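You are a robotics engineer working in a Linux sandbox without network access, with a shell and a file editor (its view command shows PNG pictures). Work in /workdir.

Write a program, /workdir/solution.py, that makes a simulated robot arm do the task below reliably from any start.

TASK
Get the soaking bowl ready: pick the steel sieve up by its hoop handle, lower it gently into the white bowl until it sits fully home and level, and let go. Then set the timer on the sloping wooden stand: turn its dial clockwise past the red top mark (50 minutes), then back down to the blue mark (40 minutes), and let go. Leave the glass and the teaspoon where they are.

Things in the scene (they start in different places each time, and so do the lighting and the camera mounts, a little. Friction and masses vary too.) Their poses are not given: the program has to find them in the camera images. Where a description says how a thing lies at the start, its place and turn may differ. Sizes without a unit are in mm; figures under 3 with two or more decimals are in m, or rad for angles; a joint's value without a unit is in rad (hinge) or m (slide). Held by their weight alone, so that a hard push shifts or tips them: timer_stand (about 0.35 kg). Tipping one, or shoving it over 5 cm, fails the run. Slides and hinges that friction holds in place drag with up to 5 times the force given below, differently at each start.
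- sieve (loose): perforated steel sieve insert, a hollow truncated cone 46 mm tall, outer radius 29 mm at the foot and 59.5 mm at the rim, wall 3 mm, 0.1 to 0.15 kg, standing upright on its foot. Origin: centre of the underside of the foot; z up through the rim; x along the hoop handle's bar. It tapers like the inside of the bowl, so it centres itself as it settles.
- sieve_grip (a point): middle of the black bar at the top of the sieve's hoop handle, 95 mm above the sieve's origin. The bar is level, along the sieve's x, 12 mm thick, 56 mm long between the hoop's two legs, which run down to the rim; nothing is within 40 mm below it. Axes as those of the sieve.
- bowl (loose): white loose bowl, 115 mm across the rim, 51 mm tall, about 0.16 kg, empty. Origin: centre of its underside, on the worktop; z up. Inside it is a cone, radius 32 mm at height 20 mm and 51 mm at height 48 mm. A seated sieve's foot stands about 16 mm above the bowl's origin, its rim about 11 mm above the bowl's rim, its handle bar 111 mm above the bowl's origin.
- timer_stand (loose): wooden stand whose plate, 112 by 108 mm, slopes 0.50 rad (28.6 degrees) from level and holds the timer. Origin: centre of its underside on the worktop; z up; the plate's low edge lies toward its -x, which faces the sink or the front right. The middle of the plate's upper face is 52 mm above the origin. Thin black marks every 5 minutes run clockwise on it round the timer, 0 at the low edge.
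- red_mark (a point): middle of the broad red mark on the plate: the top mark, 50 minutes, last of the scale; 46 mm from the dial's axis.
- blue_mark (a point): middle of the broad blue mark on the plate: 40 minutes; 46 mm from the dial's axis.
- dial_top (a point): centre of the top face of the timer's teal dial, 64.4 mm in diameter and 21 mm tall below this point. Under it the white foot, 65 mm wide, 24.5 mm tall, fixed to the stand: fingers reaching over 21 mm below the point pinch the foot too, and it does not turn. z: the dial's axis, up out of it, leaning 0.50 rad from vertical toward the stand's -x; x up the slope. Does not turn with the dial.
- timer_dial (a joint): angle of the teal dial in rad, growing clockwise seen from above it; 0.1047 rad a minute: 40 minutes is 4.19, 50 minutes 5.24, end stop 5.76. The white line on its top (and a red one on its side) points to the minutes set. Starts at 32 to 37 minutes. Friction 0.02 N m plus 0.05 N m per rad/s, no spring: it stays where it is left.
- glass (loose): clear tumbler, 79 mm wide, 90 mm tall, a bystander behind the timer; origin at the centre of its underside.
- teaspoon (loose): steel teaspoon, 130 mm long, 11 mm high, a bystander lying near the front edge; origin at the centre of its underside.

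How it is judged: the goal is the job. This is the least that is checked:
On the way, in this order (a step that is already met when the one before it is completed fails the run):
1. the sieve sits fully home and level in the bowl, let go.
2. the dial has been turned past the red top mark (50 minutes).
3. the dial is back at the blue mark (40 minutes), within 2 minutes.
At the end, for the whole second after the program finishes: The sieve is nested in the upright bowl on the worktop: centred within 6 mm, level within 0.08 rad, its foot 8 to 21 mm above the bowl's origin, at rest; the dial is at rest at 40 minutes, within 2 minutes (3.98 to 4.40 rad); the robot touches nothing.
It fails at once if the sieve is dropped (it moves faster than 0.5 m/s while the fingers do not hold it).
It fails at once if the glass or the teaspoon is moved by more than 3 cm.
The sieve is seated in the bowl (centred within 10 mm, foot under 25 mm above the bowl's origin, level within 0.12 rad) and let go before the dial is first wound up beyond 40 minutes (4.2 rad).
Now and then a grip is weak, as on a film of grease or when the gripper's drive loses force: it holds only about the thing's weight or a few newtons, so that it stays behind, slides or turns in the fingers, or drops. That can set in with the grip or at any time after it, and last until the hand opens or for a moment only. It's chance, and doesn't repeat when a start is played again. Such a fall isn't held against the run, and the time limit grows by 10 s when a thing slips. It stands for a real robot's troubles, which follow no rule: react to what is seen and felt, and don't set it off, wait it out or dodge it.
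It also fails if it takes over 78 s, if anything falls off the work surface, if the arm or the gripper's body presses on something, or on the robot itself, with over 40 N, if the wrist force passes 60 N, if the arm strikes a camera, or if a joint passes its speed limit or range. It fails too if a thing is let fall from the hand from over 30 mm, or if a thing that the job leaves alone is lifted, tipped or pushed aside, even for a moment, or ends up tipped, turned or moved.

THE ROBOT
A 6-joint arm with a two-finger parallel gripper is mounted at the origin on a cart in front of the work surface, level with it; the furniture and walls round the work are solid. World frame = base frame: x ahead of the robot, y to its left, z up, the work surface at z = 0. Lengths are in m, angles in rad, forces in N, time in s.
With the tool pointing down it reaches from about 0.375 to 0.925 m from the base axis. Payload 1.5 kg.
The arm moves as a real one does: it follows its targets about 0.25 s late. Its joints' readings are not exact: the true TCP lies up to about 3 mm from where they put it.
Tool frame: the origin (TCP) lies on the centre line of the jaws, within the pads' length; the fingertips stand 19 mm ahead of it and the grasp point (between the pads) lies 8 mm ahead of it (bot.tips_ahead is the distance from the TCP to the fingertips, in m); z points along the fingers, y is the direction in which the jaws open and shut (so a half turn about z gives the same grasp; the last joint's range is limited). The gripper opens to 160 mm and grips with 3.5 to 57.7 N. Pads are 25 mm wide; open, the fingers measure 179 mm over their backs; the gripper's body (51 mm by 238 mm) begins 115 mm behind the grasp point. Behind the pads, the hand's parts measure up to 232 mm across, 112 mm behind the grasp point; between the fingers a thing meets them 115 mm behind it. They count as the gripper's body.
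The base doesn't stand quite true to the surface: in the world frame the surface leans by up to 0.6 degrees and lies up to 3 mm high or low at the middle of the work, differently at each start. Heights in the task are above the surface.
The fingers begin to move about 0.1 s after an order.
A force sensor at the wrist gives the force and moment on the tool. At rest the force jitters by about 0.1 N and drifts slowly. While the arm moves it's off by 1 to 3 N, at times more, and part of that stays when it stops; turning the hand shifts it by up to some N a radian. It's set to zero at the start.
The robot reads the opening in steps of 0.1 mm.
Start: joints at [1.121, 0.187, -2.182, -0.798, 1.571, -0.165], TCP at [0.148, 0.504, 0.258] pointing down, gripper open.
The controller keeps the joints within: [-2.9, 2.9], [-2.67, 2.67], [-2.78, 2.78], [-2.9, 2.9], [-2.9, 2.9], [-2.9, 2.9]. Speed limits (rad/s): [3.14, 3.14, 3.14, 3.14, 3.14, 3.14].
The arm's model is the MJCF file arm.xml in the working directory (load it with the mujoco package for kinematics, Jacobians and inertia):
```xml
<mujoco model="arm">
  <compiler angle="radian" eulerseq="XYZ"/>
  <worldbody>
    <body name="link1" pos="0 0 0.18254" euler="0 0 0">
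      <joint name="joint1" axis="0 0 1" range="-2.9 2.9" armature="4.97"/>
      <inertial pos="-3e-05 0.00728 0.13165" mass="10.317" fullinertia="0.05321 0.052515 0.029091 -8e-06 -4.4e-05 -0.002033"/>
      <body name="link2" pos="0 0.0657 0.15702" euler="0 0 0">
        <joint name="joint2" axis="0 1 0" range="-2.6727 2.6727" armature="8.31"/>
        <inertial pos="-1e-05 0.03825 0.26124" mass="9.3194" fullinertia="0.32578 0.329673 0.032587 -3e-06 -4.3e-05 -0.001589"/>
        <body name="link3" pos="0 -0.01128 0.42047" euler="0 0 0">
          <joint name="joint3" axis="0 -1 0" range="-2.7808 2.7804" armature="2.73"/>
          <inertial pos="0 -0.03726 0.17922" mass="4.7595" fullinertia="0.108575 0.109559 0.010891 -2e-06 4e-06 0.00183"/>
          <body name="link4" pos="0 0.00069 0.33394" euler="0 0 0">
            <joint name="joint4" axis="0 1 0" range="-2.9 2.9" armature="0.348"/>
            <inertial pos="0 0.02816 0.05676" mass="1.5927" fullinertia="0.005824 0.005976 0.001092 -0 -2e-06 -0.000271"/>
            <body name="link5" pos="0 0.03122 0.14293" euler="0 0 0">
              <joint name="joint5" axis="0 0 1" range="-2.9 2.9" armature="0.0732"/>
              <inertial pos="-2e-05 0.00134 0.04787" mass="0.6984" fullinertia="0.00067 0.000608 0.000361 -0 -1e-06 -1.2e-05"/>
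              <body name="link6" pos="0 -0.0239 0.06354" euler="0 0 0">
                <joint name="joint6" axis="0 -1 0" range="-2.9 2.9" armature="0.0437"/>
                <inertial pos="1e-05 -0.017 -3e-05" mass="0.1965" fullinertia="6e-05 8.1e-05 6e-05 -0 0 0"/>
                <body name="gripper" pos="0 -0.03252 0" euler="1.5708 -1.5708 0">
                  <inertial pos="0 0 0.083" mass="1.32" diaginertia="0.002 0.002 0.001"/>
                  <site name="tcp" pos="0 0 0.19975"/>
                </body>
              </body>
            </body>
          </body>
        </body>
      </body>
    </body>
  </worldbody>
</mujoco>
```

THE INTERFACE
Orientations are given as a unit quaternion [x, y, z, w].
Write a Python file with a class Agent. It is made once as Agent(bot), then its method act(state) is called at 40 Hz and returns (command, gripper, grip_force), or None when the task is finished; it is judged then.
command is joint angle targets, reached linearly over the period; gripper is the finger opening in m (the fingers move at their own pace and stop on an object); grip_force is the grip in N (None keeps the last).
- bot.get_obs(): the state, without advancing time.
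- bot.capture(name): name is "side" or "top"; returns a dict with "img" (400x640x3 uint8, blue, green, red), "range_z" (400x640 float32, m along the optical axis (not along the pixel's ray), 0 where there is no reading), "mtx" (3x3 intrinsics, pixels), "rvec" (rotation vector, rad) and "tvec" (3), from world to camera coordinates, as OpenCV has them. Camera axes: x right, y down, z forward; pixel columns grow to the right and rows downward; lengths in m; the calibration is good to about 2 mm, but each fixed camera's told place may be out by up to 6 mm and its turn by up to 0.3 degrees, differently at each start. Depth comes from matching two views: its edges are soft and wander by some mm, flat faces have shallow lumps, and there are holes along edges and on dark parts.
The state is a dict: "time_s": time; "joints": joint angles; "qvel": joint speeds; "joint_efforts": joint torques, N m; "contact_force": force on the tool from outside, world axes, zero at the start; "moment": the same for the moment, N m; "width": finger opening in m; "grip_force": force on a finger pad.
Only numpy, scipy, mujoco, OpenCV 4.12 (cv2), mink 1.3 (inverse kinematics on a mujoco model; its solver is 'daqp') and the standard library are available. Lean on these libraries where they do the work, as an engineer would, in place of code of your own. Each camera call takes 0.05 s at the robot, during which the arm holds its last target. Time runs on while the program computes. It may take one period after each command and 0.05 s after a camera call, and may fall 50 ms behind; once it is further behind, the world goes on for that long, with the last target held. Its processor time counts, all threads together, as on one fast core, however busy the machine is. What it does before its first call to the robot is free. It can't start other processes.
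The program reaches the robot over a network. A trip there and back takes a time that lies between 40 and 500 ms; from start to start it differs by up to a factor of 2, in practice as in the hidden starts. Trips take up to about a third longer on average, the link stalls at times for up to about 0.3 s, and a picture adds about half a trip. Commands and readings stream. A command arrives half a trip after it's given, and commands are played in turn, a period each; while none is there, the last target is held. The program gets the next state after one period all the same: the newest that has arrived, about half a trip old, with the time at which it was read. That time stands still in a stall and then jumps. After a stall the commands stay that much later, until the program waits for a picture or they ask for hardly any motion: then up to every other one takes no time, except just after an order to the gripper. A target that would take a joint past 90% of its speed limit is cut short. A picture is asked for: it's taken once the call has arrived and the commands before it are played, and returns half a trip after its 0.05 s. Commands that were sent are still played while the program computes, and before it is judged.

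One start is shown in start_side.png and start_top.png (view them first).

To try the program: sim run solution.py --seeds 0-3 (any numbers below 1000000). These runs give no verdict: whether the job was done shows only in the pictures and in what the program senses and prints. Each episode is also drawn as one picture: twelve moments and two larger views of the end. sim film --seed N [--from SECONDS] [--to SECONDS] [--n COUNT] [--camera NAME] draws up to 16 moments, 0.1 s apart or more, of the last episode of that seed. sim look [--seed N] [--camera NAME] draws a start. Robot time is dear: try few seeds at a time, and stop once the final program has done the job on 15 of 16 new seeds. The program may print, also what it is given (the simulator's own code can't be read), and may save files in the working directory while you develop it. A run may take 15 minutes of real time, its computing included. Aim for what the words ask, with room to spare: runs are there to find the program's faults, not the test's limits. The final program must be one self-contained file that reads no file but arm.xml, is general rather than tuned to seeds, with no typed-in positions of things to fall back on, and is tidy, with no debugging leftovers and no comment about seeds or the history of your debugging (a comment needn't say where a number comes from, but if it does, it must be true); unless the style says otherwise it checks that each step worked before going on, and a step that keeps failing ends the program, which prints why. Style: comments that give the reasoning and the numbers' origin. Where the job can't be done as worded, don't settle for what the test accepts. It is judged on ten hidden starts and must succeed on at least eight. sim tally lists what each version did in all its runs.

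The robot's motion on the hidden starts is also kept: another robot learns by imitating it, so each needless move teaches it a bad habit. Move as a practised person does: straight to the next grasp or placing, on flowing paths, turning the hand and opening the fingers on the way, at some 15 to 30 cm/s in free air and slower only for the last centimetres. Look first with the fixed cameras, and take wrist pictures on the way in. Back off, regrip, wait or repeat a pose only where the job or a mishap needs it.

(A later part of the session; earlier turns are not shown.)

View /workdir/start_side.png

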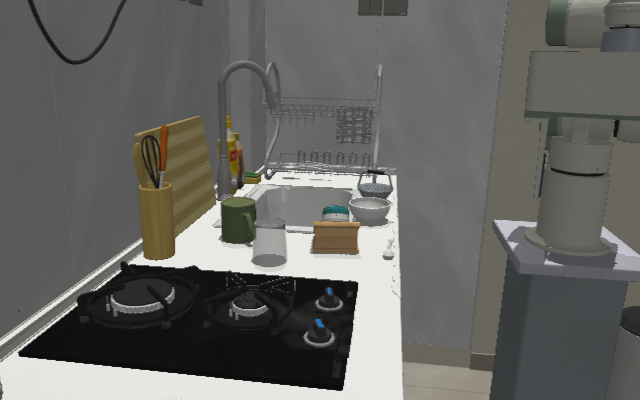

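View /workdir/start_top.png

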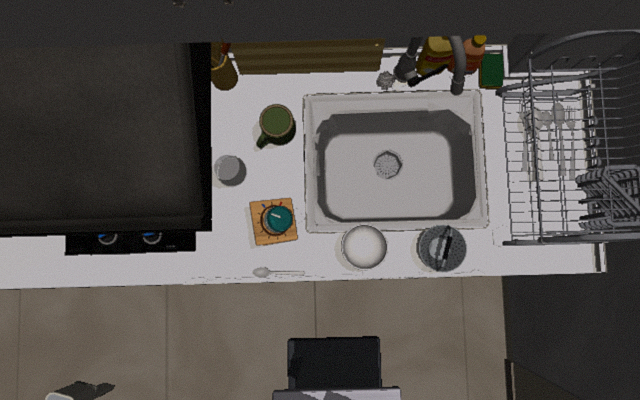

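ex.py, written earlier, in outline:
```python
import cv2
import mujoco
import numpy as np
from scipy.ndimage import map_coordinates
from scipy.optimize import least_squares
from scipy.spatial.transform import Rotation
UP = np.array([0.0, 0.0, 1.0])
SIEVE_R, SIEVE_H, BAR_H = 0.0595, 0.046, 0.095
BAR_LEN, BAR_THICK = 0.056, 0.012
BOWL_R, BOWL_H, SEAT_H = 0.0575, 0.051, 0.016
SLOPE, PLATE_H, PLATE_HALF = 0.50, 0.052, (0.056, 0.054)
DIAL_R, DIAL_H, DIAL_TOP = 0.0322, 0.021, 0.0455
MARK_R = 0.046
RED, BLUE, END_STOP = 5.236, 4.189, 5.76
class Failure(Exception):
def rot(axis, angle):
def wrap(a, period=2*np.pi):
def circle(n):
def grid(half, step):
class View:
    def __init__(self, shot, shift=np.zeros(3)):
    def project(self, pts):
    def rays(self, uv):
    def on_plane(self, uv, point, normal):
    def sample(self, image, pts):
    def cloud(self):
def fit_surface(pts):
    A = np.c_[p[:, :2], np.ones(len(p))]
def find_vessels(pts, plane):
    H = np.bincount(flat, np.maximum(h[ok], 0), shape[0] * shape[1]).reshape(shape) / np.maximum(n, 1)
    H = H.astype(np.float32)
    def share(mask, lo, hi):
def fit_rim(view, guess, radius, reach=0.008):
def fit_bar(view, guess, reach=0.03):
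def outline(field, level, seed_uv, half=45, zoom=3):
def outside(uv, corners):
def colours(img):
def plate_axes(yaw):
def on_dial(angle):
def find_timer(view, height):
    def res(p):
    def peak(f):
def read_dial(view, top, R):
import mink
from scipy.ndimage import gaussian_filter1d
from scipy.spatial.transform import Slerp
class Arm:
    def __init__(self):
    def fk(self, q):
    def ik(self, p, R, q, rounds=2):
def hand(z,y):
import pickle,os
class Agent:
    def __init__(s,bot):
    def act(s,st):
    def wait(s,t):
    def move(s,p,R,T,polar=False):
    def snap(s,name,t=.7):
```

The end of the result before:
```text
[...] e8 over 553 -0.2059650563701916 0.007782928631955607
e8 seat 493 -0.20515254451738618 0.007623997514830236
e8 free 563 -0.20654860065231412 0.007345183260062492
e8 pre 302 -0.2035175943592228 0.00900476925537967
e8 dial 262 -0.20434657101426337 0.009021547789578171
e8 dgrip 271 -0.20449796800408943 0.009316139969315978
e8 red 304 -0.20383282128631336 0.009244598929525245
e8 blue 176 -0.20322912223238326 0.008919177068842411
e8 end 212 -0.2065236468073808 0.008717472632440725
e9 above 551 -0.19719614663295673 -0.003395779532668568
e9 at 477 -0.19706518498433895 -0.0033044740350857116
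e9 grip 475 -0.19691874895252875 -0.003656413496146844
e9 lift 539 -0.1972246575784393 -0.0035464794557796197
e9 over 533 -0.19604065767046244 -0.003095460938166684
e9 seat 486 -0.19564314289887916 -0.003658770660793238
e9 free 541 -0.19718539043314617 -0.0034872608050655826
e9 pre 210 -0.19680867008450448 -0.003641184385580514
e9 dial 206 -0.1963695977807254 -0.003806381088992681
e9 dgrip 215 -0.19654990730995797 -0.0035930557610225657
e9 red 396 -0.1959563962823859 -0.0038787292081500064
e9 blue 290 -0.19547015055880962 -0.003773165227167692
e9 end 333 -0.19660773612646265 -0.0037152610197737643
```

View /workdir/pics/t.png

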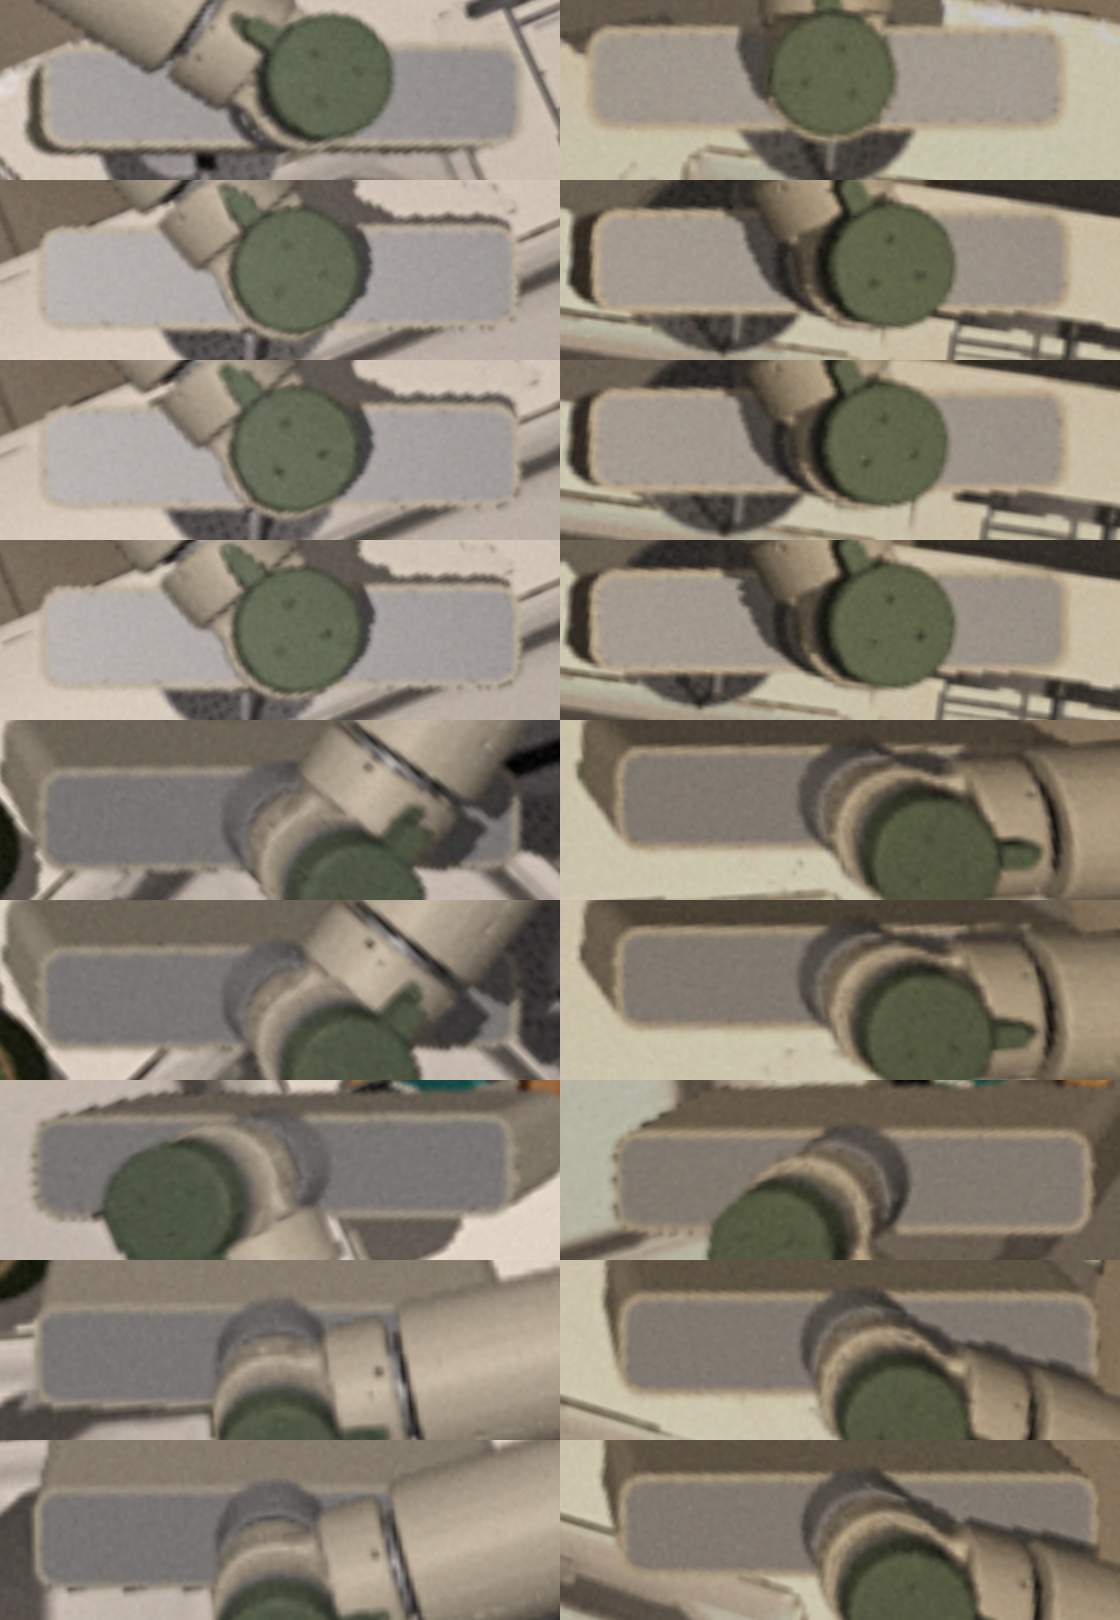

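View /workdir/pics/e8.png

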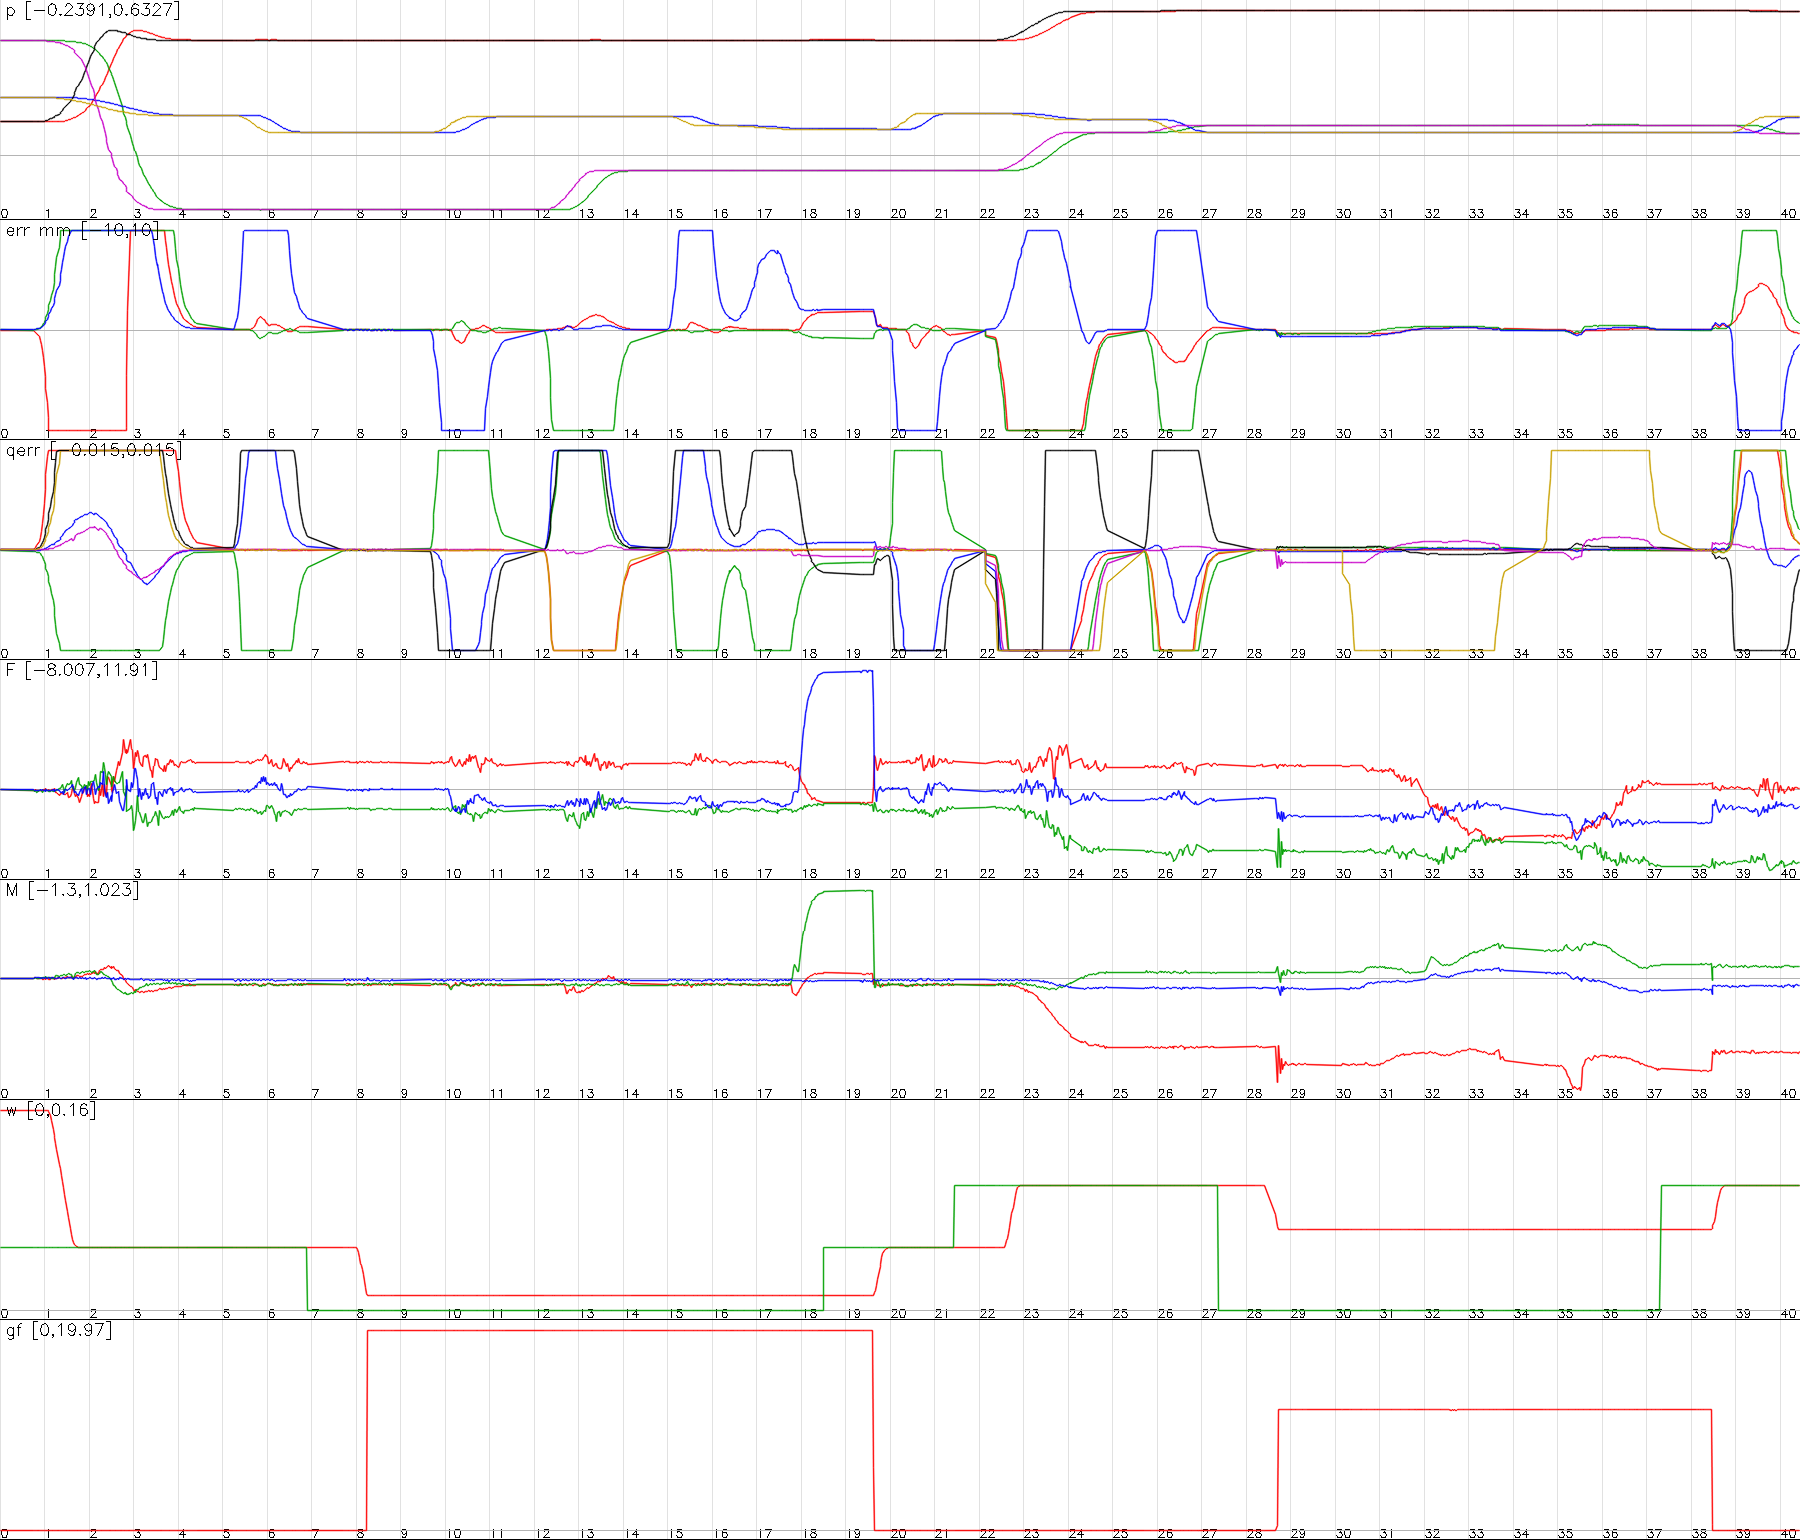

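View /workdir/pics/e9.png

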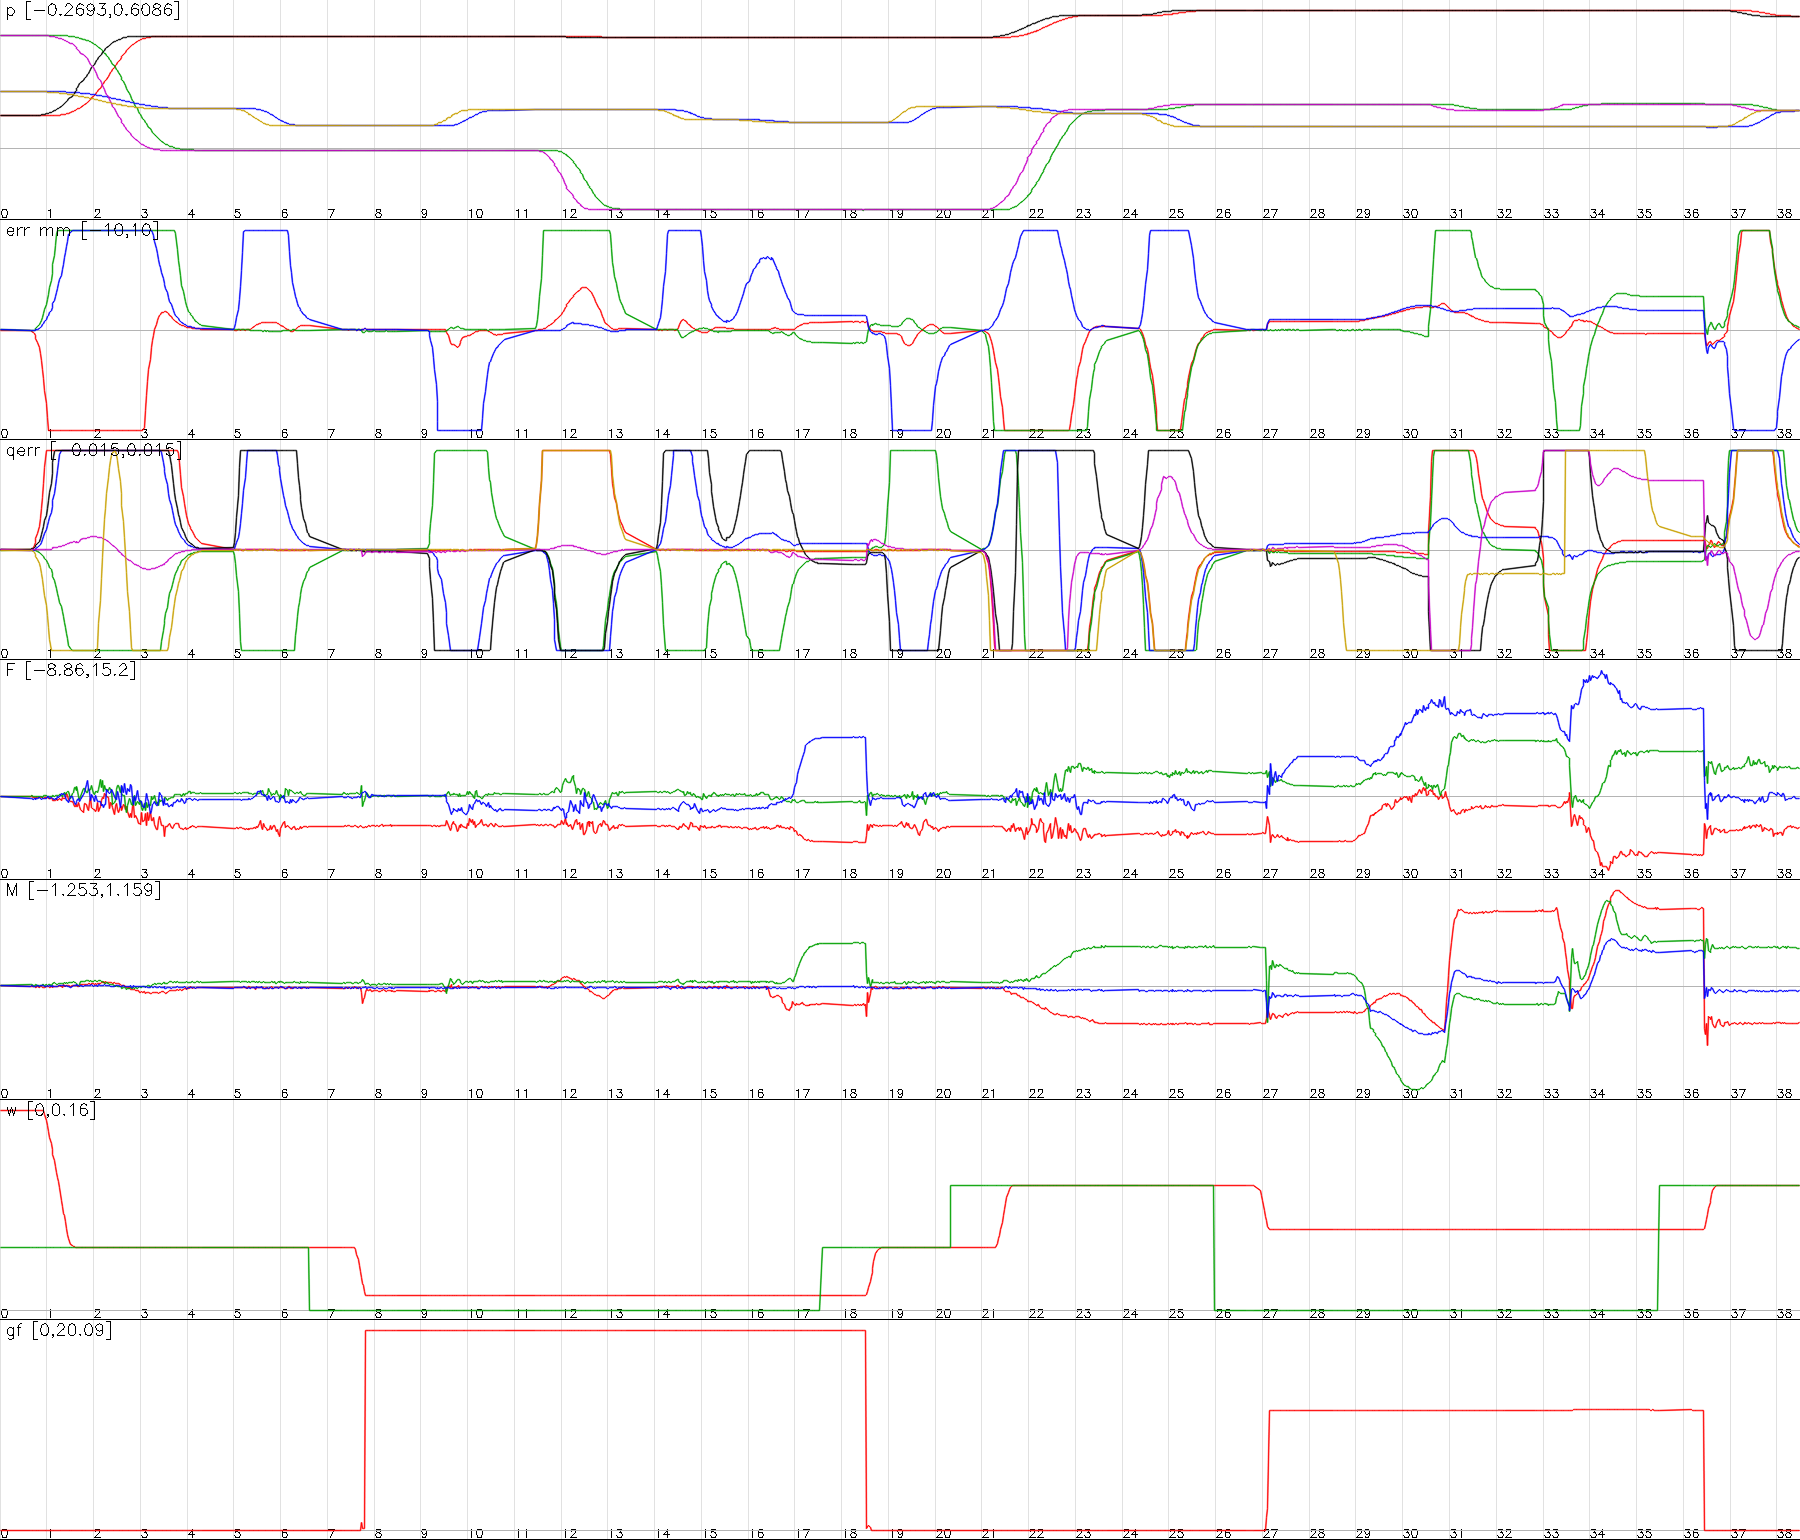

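```bash
cd /workdir; cat > t2.py <<'E'
from ex import *
import time
np.set_printoptions(precision=4,suppress=True,linewidth=200)
A=Arm()
def fit_panel(view,p,R,half=(.0228,.116),back=.19975):
    centre=p-R[:,2]*back
    L=(view.cloud()-centre)@R
    m=(abs(L[:,0])<.012)&(abs(L[:,1])>.06)&(abs(L[:,1])<.1)&(abs(L[:,2])<.02)
    dz=np.median(L[m,2])/R[2,2]
    _,warm=colours(view.img)
    ys=np.r_[-.108:-.049:.004,.052:.109:.004];xs=np.linspace(-.015,.015,10)
    e=np.array([[s*half[0],y,0] for s in(-1,1) for y in ys]+[[x,s*half[1],0] for s in (-1,1) for x in xs])
    n=np.array([[s,0,0] for s in(-1,1) for y in ys]+[[0,s,0] for s in (-1,1) for x in xs])
    best=centre+UP*dz
    for h,step in((.018,.0015),(.002,.0004)):
        c=best+grid(h,step)
        i,o=(view.sample(warm,c[:,None]+(e+n*d)@R.T) for d in(-.002,.0015))
        sc=np.tanh((o-i)/.08).mean(1);best=c[sc.argmax()]
    return centre-best,sc.max()
for f in('e8','e9'):
  log,shots=pickle.load(open(f'data/{f}.pkl','rb'))
  for n,st,c,_ in shots[1:]:
    V=View(c);p,R=A.fk(st['joints']);s,sc=fit_panel(V,p,R)
    print(f,n,s*1000,sc, np.array([fit_panel(V,p,R,(a,.116))[1] for a in(.0215,.022,.0225,.023,.0235)]),np.array([fit_panel(V,p,R,(.0228,a))[1] for a in(.114,.115,.116,.117,.118)]))
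T=[];T2=[]
for k in range(8):
    V=View(pickle.load(open(f'data/g{k}.pkl','rb'))['top']);P=V.cloud();pl,_=fit_surface(P)
    top,D,M=find_timer(V,lambda p:(p[:2]-[.55,0])@pl[:2])
    x,y=np.meshgrid(np.arange(-.06,.06,.0003),-np.arange(-.06,.06,.0003))
    for o,TT in((top,T),(top-D[:,2]*DIAL_TOP,T2)):
      pts=o+np.stack([x,y,0*x],-1)@D.T
      im=np.stack([V.sample(V.img[...,i],pts) for i in range(3)],-1).astype(np.uint8)
      cv2.circle(im,(200,200),107 if TT is T else 153,(255,0,255));cv2.circle(im,(200,200),2,(255,0,255));TT.append(im)
    h=P[:,2]-P[:,:2]@pl[:2]-pl[2];m=(P[:,1]<-.36)&(h>.15)&(abs(P[:,0]-.52)<.13)
    bar=np.percentile(V.grey[200:290,310:470],[.1,.5,1,2,5,10,60]);print('rack y',np.sort(P[m,1])[-5:],bar)
cv2.imwrite('pics/t.png',np.vstack([np.hstack(T[:4]),np.hstack(T[4:]),np.hstack(T2[:4])]))
E
python t2.py | grep -v ^fit
```

View /workdir/pics/t.png

```text
e8 above [-2.3    -3.3    -5.4156] 0.3977525 [0.4025 0.4185 0.4112 0.3849 0.3401] [0.3954 0.4103 0.3978 0.3658 0.3466]
e8 at [-2.2    -4.5    -5.4822] 0.3815712 [0.3894 0.3994 0.3942 0.3695 0.3296] [0.3876 0.3998 0.3816 0.3504 0.3335]
e8 grip [-2.6    -4.1    -6.7956] 0.38773537 [0.3947 0.4057 0.4    0.3757 0.3347] [0.3913 0.4039 0.3877 0.3547 0.3344]
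e8 lift [-2.6    -3.8    -7.3247] 0.3955101 [0.3934 0.4094 0.4066 0.3837 0.341 ] [0.4028 0.4163 0.3955 0.3531 0.3488]
e8 over [-2.6    -3.8    -6.2201] 0.39977726 [0.4082 0.4251 0.417  0.3824 0.3245] [0.4074 0.4224 0.3998 0.3556 0.3658]
e8 seat [-2.6    -2.6    -5.4027] 0.38150787 [0.3886 0.4038 0.3966 0.3672 0.3153] [0.3882 0.4004 0.3815 0.335  0.343 ]
e8 free [-2.6    -3.     -6.7999] 0.39970714 [0.396  0.4163 0.414  0.3849 0.3341] [0.4062 0.4204 0.3997 0.3556 0.3673]
e8 pre [-3.     -3.     -4.2884] 0.2781157 [0.3154 0.3106 0.2929 0.2666 0.2372] [0.3066 0.3057 0.2781 0.2475 0.2325]
e8 dial [-2.6   -3.    -5.292] 0.29182804 [0.3125 0.3174 0.306  0.2808 0.2518] [0.3064 0.3131 0.2918 0.2526 0.2434]
e8 dgrip [-2.2    -2.6    -5.4307] 0.28376848 [0.31   0.3083 0.2952 0.2759 0.2479] [0.3067 0.3113 0.2838 0.2496 0.2416]
e8 red [-2.6    -2.6    -4.6645] 0.34993201 [0.3758 0.3808 0.3673 0.3357 0.2929] [0.3569 0.3661 0.3499 0.3185 0.2963]
e8 blue [-1.5    -2.3    -3.9647] 0.22782394 [0.2262 0.2334 0.2324 0.2227 0.2039] [0.2231 0.225  0.2278 0.2269 0.2167]
e8 end [-1.5    -2.3    -7.7188] 0.2263627 [0.2471 0.2484 0.2376 0.2184 0.194 ] [0.2175 0.2228 0.2264 0.2132 0.2186]
e9 above [ 4.5    -7.5     2.5539] 0.42005825 [0.452  0.4697 0.4499 0.3923 0.2963] [0.4109 0.4352 0.4201 0.3572 0.3557]
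e9 at [ 4.9    -8.2     2.6848] 0.3999104 [0.4329 0.444  0.4259 0.3751 0.2898] [0.3998 0.4163 0.3999 0.3434 0.3402]
e9 grip [ 4.5    -8.2     2.8313] 0.40576077 [0.44   0.4528 0.4341 0.3798 0.2938] [0.3952 0.4177 0.4058 0.3547 0.3331]
e9 lift [ 4.5    -7.9     2.5253] 0.4149221 [0.4562 0.4684 0.4455 0.3865 0.2878] [0.4025 0.429  0.4149 0.3561 0.3437]
e9 over [ 3.8    -7.1     3.7093] 0.444894 [0.4591 0.476  0.4653 0.4257 0.3568] [0.4187 0.4483 0.4449 0.3981 0.3618]
e9 seat [ 3.8    -8.2     4.1069] 0.4303464 [0.4438 0.46   0.4501 0.4121 0.3465] [0.4117 0.438  0.4303 0.3912 0.3545]
e9 free [ 3.4    -8.2     2.5646] 0.44735414 [0.4627 0.48   0.4685 0.4276 0.3568] [0.4248 0.452  0.4474 0.4148 0.3761]
e9 pre [ 6.4    -8.6     3.3504] 0.23121712 [0.2143 0.2306 0.2348 0.2254 0.2008] [0.2416 0.2345 0.2312 0.2349 0.2333]
e9 dial [ 5.6    -9.      3.8528] 0.25010112 [0.2624 0.2689 0.2601 0.2405 0.2066] [0.2436 0.2504 0.2501 0.2466 0.2424]
e9 dgrip [ 5.3   -8.6    3.651] 0.26025313 [0.2512 0.2649 0.2658 0.2524 0.2234] [0.2623 0.2639 0.2603 0.2546 0.2524]
e9 red [ 4.9    -9.      4.4057] 0.37827748 [0.3964 0.4045 0.3937 0.3642 0.3205] [0.3755 0.3918 0.3783 0.3453 0.3203]
e9 blue [ 4.9    -8.6     4.8284] 0.36656857 [0.3954 0.3982 0.3837 0.3508 0.3039] [0.3284 0.359  0.3666 0.3485 0.3256]
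e9 end [ 5.3    -7.9     3.5503] 0.36001277 [0.3715 0.3802 0.372  0.3488 0.3099] [0.3269 0.3547 0.36   0.3419 0.319 ]
rack y [-0.4225 -0.4204 -0.4194 -0.4191 -0.4182] [  5.7997  20.      46.9967  58.      66.6667  75.3333 160.    ]
rack y [-0.4237 -0.4236 -0.4224 -0.4222 -0.4218] [  7.4663  19.3333  64.      70.      79.      90.3333 179.    ]
rack y [-0.4347 -0.4336 -0.432  -0.4309 -0.4307] [ 13.133   27.9983  43.6667  58.      65.3333  75.6667 178.6667]
rack y [-0.4264 -0.426  -0.4259 -0.4248 -0.4244] [  6.3333  25.9983  42.      49.      60.3333  82.3333 170.6667]
rack y [-0.422  -0.4219 -0.4206 -0.4195 -0.4193] [ 12.7997  26.33    59.      63.6667  70.6667  89.3333 180.3333]
rack y [-0.4304 -0.4293 -0.4292 -0.4289 -0.428 ] [ 15.6667  38.9967  44.6667  48.3333  60.      86.3333 174.    ]
rack y [-0.4283 -0.4271 -0.4269 -0.4267 -0.4245] [ 11.133   20.3333  40.3333  46.9933  54.      70.3333 149.    ]
rack y [-0.4289 -0.4289 -0.4283 -0.4274 -0.4272] [ 33.133   43.3317  64.9967  70.      75.6667  91.     149.    ]
```

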